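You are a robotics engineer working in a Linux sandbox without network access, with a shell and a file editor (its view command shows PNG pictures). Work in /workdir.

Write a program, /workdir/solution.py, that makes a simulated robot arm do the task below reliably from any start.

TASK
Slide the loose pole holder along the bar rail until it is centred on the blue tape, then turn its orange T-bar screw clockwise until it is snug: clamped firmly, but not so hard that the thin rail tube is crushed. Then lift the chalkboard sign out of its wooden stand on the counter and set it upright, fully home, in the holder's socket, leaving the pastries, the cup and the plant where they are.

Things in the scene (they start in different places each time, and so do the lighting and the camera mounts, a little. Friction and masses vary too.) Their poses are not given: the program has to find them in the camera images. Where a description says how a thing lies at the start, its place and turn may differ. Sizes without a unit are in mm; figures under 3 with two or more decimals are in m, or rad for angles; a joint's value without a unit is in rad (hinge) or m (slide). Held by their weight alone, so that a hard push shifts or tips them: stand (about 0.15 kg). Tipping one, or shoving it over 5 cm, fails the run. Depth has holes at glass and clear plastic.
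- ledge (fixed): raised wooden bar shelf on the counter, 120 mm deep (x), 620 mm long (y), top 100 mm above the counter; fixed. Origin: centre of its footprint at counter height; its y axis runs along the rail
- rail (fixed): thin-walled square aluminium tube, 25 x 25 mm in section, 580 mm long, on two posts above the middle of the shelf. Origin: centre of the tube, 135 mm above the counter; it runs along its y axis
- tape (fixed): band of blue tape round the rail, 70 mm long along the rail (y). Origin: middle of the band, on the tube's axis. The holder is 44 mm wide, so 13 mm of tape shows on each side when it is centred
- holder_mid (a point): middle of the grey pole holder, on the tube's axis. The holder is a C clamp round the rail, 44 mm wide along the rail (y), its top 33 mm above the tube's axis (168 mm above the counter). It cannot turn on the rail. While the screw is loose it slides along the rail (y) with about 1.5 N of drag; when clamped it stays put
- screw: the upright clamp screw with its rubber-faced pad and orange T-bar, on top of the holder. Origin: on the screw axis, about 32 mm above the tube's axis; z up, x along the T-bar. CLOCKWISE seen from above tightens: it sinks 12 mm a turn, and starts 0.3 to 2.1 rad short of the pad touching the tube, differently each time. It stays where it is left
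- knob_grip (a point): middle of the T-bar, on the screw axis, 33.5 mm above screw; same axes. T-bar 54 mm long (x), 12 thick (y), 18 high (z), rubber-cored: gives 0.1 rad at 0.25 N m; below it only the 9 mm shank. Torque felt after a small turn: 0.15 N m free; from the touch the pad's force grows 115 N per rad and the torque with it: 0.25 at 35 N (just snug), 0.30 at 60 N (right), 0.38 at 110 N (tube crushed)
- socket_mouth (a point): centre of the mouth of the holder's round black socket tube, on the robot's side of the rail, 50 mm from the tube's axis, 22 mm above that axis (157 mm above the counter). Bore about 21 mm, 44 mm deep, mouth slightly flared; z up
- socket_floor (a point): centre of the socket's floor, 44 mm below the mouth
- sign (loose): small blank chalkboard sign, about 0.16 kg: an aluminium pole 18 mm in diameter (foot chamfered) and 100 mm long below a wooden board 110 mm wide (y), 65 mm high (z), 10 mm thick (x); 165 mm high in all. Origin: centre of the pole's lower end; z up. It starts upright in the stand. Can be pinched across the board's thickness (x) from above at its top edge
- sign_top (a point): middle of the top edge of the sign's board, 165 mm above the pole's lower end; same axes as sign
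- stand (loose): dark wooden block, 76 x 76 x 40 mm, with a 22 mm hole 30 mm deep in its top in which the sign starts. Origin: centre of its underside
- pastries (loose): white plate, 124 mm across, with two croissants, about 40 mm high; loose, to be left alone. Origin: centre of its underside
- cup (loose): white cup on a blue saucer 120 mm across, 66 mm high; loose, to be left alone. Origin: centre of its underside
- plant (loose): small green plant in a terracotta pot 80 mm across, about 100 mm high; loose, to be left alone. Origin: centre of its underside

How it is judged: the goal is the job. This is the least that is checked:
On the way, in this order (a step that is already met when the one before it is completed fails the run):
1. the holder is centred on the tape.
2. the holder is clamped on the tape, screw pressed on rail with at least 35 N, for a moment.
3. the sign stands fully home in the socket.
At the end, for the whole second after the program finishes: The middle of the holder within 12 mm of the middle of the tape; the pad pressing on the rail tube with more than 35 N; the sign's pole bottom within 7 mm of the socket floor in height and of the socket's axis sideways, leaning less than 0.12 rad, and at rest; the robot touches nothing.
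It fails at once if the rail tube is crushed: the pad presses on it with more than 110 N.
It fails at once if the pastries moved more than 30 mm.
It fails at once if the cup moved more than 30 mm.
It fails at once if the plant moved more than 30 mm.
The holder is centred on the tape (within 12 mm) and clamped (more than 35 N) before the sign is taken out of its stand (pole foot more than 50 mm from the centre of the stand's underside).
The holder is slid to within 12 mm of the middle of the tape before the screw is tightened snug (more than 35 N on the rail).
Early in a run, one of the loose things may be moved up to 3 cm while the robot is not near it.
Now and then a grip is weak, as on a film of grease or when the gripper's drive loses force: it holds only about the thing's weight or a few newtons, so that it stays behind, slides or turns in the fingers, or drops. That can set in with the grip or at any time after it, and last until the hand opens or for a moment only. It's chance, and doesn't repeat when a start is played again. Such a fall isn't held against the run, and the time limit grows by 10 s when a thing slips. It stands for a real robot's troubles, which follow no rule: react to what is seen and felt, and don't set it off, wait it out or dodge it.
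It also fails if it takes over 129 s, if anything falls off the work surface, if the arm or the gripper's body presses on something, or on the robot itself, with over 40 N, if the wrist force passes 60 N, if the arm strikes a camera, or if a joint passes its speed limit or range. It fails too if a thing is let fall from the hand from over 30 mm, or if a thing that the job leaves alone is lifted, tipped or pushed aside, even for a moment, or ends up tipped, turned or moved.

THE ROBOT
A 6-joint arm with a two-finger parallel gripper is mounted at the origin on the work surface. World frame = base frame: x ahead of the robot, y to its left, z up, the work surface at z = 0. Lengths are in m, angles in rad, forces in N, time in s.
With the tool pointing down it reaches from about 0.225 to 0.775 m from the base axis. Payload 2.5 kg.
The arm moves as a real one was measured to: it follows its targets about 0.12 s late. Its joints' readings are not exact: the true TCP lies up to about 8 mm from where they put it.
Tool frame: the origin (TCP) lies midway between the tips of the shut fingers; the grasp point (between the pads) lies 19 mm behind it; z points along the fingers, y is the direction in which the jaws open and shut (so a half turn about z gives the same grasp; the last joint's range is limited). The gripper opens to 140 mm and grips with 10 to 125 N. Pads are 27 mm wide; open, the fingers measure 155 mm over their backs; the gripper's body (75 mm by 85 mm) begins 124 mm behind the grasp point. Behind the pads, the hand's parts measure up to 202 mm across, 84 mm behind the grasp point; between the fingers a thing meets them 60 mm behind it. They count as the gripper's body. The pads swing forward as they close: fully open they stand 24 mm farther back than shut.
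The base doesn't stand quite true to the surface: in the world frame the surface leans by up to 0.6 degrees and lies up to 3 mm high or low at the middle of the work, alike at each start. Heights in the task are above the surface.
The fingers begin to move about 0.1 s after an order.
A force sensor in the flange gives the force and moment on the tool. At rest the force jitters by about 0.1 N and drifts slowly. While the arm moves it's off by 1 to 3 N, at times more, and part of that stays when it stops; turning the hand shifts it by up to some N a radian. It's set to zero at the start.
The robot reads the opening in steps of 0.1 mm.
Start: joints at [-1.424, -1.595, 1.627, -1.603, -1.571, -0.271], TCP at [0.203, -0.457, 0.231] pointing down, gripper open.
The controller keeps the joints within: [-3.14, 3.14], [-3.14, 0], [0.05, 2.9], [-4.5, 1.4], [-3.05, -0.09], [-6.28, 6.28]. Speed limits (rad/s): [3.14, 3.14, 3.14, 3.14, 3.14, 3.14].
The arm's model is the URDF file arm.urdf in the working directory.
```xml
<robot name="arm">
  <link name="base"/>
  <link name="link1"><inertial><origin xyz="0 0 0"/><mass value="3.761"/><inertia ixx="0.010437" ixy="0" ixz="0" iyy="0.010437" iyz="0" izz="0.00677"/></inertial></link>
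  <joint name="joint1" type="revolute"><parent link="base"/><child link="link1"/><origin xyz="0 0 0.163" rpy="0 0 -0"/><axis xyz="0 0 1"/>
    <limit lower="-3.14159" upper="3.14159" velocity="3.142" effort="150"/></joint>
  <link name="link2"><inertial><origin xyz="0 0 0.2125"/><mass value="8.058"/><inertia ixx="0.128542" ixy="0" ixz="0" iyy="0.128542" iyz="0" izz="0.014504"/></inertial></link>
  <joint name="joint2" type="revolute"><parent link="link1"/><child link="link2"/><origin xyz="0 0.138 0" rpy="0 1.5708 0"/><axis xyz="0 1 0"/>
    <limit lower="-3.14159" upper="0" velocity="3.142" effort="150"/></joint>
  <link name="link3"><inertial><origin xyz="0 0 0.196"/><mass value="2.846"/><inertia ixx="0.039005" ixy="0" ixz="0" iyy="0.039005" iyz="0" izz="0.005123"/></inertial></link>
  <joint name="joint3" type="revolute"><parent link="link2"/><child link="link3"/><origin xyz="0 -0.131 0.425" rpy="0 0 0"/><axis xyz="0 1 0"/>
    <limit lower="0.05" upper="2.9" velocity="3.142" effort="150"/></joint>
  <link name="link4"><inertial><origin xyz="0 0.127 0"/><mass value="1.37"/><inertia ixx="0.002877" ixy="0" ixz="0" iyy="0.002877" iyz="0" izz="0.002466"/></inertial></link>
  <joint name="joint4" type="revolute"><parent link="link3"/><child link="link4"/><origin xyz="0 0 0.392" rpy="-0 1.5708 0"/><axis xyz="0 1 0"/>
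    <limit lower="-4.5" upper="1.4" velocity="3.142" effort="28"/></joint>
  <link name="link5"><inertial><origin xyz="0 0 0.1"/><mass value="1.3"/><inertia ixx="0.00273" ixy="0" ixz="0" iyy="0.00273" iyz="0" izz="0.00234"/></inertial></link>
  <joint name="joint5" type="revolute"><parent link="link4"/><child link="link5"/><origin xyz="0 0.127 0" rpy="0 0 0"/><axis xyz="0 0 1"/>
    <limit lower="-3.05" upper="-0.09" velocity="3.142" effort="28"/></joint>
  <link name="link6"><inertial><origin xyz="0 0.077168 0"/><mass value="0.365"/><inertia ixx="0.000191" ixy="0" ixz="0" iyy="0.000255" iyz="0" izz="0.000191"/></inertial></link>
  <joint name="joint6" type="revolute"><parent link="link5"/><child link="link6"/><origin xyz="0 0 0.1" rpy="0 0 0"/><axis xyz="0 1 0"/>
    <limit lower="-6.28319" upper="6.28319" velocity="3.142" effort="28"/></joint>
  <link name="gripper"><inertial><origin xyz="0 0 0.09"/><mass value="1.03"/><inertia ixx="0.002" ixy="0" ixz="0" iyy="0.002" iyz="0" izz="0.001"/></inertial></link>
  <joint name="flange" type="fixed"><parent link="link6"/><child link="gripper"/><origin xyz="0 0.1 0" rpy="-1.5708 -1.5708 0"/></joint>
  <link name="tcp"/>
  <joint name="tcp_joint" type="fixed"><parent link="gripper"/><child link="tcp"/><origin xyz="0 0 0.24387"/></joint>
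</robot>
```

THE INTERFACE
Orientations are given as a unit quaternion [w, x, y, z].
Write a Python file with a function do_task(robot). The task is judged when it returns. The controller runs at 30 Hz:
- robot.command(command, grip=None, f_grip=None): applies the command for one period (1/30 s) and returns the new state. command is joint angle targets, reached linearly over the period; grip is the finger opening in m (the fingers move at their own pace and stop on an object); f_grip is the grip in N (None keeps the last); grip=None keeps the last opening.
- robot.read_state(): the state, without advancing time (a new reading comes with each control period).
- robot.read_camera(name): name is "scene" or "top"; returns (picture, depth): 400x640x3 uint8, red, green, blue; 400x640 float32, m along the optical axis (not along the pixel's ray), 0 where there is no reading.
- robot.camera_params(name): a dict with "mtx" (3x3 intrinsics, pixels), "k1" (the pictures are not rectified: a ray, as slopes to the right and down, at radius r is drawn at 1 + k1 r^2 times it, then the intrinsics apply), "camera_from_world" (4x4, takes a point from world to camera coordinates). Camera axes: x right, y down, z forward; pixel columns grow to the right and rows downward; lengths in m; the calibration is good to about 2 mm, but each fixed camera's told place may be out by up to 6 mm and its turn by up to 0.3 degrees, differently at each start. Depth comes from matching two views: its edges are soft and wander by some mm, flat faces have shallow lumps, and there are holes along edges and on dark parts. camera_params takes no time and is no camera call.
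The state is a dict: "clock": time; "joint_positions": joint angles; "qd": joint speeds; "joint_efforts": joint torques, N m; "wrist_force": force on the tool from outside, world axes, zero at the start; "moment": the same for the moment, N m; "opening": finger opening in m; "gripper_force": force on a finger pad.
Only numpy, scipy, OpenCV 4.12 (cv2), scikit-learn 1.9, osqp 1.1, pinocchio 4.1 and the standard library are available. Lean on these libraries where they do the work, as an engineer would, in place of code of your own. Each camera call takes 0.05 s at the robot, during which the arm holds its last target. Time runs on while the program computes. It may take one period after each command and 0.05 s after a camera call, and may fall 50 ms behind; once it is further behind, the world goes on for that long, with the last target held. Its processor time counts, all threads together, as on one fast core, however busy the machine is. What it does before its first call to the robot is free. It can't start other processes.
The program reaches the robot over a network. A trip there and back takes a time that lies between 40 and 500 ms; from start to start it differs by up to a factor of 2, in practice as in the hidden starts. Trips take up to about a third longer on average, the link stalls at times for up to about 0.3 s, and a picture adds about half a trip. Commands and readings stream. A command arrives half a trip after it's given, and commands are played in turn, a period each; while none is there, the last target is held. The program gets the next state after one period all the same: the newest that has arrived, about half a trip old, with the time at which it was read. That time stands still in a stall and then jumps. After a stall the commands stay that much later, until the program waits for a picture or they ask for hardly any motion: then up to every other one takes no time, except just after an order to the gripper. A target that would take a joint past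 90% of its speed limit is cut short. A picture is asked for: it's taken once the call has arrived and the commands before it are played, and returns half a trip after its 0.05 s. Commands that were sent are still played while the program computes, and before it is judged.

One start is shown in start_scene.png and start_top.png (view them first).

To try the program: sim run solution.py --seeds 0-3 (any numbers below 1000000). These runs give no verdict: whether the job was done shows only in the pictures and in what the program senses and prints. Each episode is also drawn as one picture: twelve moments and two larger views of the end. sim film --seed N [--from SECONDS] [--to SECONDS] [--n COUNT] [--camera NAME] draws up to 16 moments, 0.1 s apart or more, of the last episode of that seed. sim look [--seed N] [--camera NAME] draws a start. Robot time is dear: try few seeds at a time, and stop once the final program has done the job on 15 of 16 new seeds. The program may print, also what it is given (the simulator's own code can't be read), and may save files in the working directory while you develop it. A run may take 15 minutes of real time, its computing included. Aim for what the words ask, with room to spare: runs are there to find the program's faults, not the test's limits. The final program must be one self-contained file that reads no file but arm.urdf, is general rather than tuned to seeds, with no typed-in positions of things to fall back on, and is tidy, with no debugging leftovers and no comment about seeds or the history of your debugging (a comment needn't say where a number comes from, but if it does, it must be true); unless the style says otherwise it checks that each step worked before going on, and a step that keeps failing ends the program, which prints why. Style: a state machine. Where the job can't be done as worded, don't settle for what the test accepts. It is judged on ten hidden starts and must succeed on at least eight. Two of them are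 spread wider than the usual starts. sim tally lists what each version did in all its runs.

View /workdir/start_scene.png

View /workdir/start_top.png

```bash
cd /workdir; ls -la; sim --help; sim run --help; sim film --help; sim look --help; nproc; python3 -c "import matplotlib; print(matplotlib.__version__)"
```

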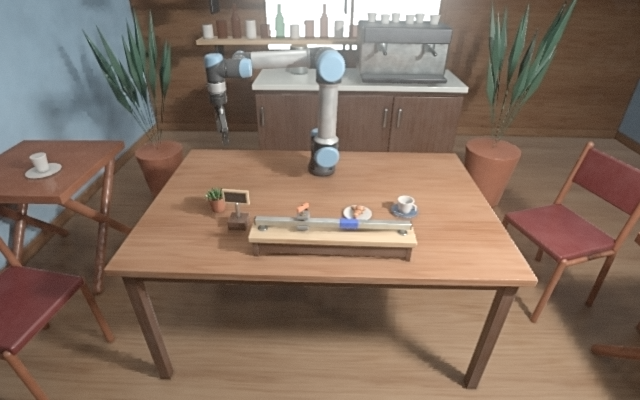

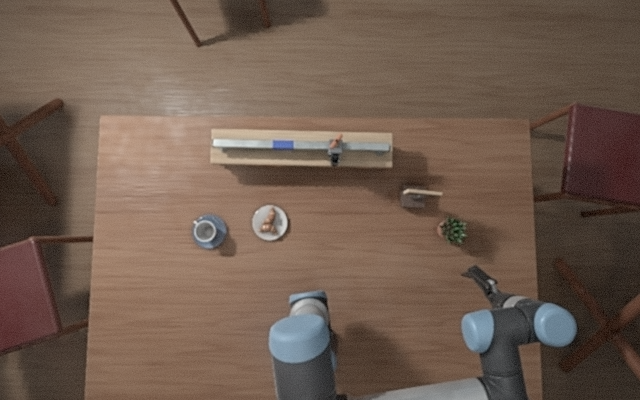

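```text
total 704
drwxr-xr-x  3 agent agent   4096 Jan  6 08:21 .
drwxr-xr-x 23 root  root    4096 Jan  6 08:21 ..
-rw-r--r--  1 agent agent   2854 Jan  1  1970 arm.urdf
drwxr-xr-x  2 agent agent   4096 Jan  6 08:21 pics
-rw-r--r--  1 agent agent 331665 Jan  1  1970 start_scene.png
-rw-r--r--  1 agent agent 370036 Jan  1  1970 start_top.png
usage: sim [-h] {run,look,film,tally} ...

positional arguments:
  {run,look,film,tally}

options:
  -h, --help            show this help message and exit
usage: sim run [-h] [--seeds SEEDS] [--film] program

positional arguments:
  program

options:
  -h, --help     show this help message and exit
  --seeds SEEDS
  --film
usage: sim film [-h] [--seed SEED] [--from START] [--to STOP] [--n N]
                [--camera CAMERA]

options:
  -h, --help       show this help message and exit
  --seed SEED
  --from START
  --to STOP
  --n N
  --camera CAMERA
usage: sim look [-h] [--seed SEED] [--camera CAMERA]

options:
  -h, --help       show this help message and exit
  --seed SEED
  --camera CAMERA
4
Traceback (most recent call last):
  File "<string>", line 1, in <module>
    import matplotlib; print(matplotlib.__version__)
    ^^^^^^^^^^^^^^^^^
ModuleNotFoundError: No module named 'matplotlib'
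```

```bash
cd /workdir; mkdir -p dev data; cat > dev/grab.py <<'E'
import numpy as np, pickle, time, os
def do_task(robot):
    out={}
    s=robot.read_state(); print(s)
    for n in ("top","scene"):
        out[n+"_p"]=robot.camera_params(n)
        out[n]=[]
        for i in range(4):
            out[n].append(robot.read_camera(n))
            print(robot.read_state()["clock"])
        print(out[n+"_p"])
    k=len([f for f in os.listdir("data") if f.startswith("g")])
    pickle.dump(out,open("data/g%d_%d.pkl"%(k,int(out["top_p"]["camera_from_world"][0,3]*1e6)),"wb"))
E
time sim run dev/grab.py --seeds 0-3; ls data pics; sim tally
```

```text
seed 0: ran (6.92 s)
  peaks (forces smoothed over 0.04 s; joint_speed as a share of its limit): {'wrist_N': 0.05, 'joint_speed': 0.0}
  printed:
    {'clock': 0.0, 'joint_positions': array([-1.424304, -1.5945  ,  1.6272  , -1.6035  , -1.5708  , -0.271308]), 'qd': array([ 0.00104217, -0.00089196, -0.00297713, -0.00051985, -0.00246059,
            0.00013054]), 'joint_efforts': array([ 2.05490233e-01, -2.27184089e+01, -2.37158295e+01, -2.66117395e+00,
            3.54763631e-03,  6.94553251e-03]), 'wrist_force': array([0., 0., 0.]), 'moment': array([-3.48337114e-05, -4.90121448e-04,  2.96479561e-04]), 'gripper_force': 0.0, 'opening': 0.139997}
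    0.4917
    1.2167
    1.825
    2.5
    {'mtx': array([[371.29921686,   0.        , 321.11443967],
           [  0.        , 371.29921686, 203.92607221],
           [  0.        ,   0.        ,   1.        ]]), 'k1': -0.0008556788294338173, 'camera_from_world': array([[-0.00733063, -0.99993799,  0.00838305, -0.00905522],
           [-0.99600687,  0.00655537, -0.08903558,  0.51364192],
           [ 0.08897511, -0.00900227, -0.99599317,  1.30134299],
           [ 0.        ,  0.        ,  0.        ,  1.        ]])}
    3.2417
    3.975
    4.5917
    5.4
    {'mtx': array([[377.73593061,   0.        , 314.14863891],
           [  0.        , 377.73593061, 199.69991363],
           [  0.        ,   0.        ,   1.        ]]), 'k1': -0.041316953281134, 'camera_from_world': array([[-1.92559346e-02,  9.99814574e-01,  1.60873021e-04,
             3.39535262e-03],
           [ 5.47461319e-01,  1.06784720e-02, -8.36762854e-01,
            -1.59443685e-01],
           [-8.36609415e-01, -1.60245790e-02, -5.47565430e-01,
             2.05244887e+00],
           [ 0.00000000e+00,  0.00000000e+00,  0.00000000e+00,
             1.00000000e+00]])}
seed 1: ran (5.15 s)
  peaks (forces smoothed over 0.04 s; joint_speed as a share of its limit): {'wrist_N': 0.05, 'joint_speed': 0.0}
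  printed:
    {'clock': 0.0, 'joint_positions': array([-1.424304, -1.5945  ,  1.6272  , -1.6035  , -1.5708  , -0.271296]), 'qd': array([-0.00067334,  0.00031735, -0.00261124,  0.00040938,  0.00231315,
            0.00229512]), 'joint_efforts': array([ 2.09249324e-01, -2.27411401e+01, -2.37072499e+01, -2.65859962e+00,
            2.27031271e-02,  1.61542772e-02]), 'wrist_force': array([0., 0., 0.]), 'moment': array([0.00568079, 0.00378697, 0.00214058]), 'gripper_force': 0.0, 'opening': 0.139997}
    0.3417
    0.7583
    1.1917
    1.6833
    {'mtx': array([[371.29921686,   0.        , 321.11443967],
           [  0.        , 371.29921686, 203.92607221],
           [  0.        ,   0.        ,   1.        ]]), 'k1': -0.0008556788294338173, 'camera_from_world': array([[-0.02009996, -0.99979161,  0.00356838,  0.01274166],
           [-0.99499107,  0.01965363, -0.09801277,  0.5097965 ],
           [ 0.09792221, -0.00552056, -0.99517876,  1.31942252],
           [ 0.        ,  0.        ,  0.        ,  1.        ]])}
    2.225
    2.65
    3.1833
    3.6333
    {'mtx': array([[377.73593061,   0.        , 314.14863891],
           [  0.        , 377.73593061, 199.69991363],
           [  0.        ,   0.        ,   1.        ]]), 'k1': -0.041316953281134, 'camera_from_world': array([[ 1.26263941e-03,  9.99997432e-01,  1.88194704e-03,
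            -1.36067175e-02],
           [ 5.34821348e-01,  9.14894593e-04, -8.44964667e-01,
            -1.61929885e-01],
           [-8.44964219e-01,  2.07339114e-03, -5.34818819e-01,
             2.03618506e+00],
           [ 0.00000000e+00,  0.00000000e+00,  0.00000000e+00,
             1.00000000e+00]])}
seed 2: ran (6.21 s)
  peaks (forces smoothed over 0.04 s; joint_speed as a share of its limit): {'wrist_N': 0.05, 'joint_speed': 0.0}
  printed:
    {'clock': 0.0, 'joint_positions': array([-1.424292, -1.5945  ,  1.6272  , -1.6035  , -1.5708  , -0.271296]), 'qd': array([-0.0009827 , -0.00123152,  0.00108475,  0.0014077 ,  0.0011111 ,
           -0.00169359]), 'joint_efforts': array([ 2.05552506e-01, -2.27564202e+01, -2.37165069e+01, -2.66151952e+00,
            5.12055908e-03, -1.24751244e-02]), 'wrist_force': array([0., 0., 0.]), 'moment': array([-8.72065146e-05,  8.25294135e-04,  6.22348903e-04]), 'gripper_force': 0.0, 'opening': 0.139997}
    0.3917
    1.025
    1.625
    2.2583
    {'mtx': array([[371.29921686,   0.        , 321.11443967],
           [  0.        , 371.29921686, 203.92607221],
           [  0.        ,   0.        ,   1.        ]]), 'k1': -0.0008556788294338173, 'camera_from_world': array([[ 0.01465784, -0.99940762,  0.03113774, -0.02133654],
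           [-0.99546904, -0.01751192, -0.09345969,  0.51631748],
           [ 0.09394961, -0.02962674, -0.99513603,  1.32567309],
           [ 0.        ,  0.        ,  0.        ,  1.        ]])}
    2.9167
    3.525
    4.1417
    4.7
    {'mtx': array([[377.73593061,   0.        , 314.14863891],
           [  0.        , 377.73593061, 199.69991363],
           [  0.        ,   0.        ,   1.        ]]), 'k1': -0.041316953281134, 'camera_from_world': array([[-0.0185498 ,  0.99949542, -0.02578383,  0.02175501],
           [ 0.54462413, -0.01152549, -0.83860105, -0.17425084],
           [-0.83847508, -0.02959838, -0.54413553,  2.0613741 ],
           [ 0.        ,  0.        ,  0.        ,  1.        ]])}
seed 3: ran (5.97 s)
  peaks (forces smoothed over 0.04 s; joint_speed as a share of its limit): {'wrist_N': 0.05, 'joint_speed': 0.0}
  printed:
    {'clock': 0.0, 'joint_positions': array([-1.424304, -1.5945  ,  1.6272  , -1.6035  , -1.5708  , -0.271296]), 'qd': array([-0.00139125,  0.00111954, -0.00022133,  0.00190152, -0.00088215,
           -0.00111101]), 'joint_efforts': array([ 1.91043945e-01, -2.27820924e+01, -2.37204122e+01, -2.64207170e+00,
            1.33006151e-02, -2.47425165e-03]), 'wrist_force': array([0., 0., 0.]), 'moment': array([-0.00447217,  0.00070046,  0.00340925]), 'gripper_force': 0.0, 'opening': 0.139997}
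    0.4083
    0.925
    1.5333
    2.1667
    {'mtx': array([[371.29921686,   0.        , 321.11443967],
           [  0.        , 371.29921686, 203.92607221],
           [  0.        ,   0.        ,   1.        ]]), 'k1': -0.0008556788294338173, 'camera_from_world': array([[ 2.33695062e-02, -9.99726088e-01, -1.27070444e-03,
             2.52536578e-03],
           [-9.97596034e-01, -2.32367329e-02, -6.52855823e-02,
             4.91429855e-01],
           [ 6.52381728e-02,  2.79334153e-03, -9.97865812e-01,
             1.33989622e+00],
           [ 0.00000000e+00,  0.00000000e+00,  0.00000000e+00,
             1.00000000e+00]])}
    2.7
    3.2833
    3.8583
    4.5167
    {'mtx': array([[377.73593061,   0.        , 314.14863891],
           [  0.        , 377.73593061, 199.69991363],
           [  0.        ,   0.        ,   1.        ]]), 'k1': -0.041316953281134, 'camera_from_world': array([[-1.69552712e-02,  9.99769932e-01, -1.31377708e-02,
             2.19265067e-02],
           [ 5.46161278e-01, -1.74531354e-03, -8.37678227e-01,
            -1.76770034e-01],
           [-8.37508434e-01, -2.13784032e-02, -5.46006032e-01,
             2.06090690e+00],
           [ 0.00000000e+00,  0.00000000e+00,  0.00000000e+00,
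             1.00000000e+00]])}
4 run
data:
g0_12741.pkl
g1_2525.pkl
g2_-21336.pkl
g3_-9055.pkl

pics:
version 1, dev/grab.py: 4 runs, on seeds 0-3; peak wrist force 0 N, highest fall 0 mm, largest shift of a thing to be left alone 0 mm
The program as it stands hasn't run.

real	0m7.949s
user	0m0.023s
sys	0m0.004s
```

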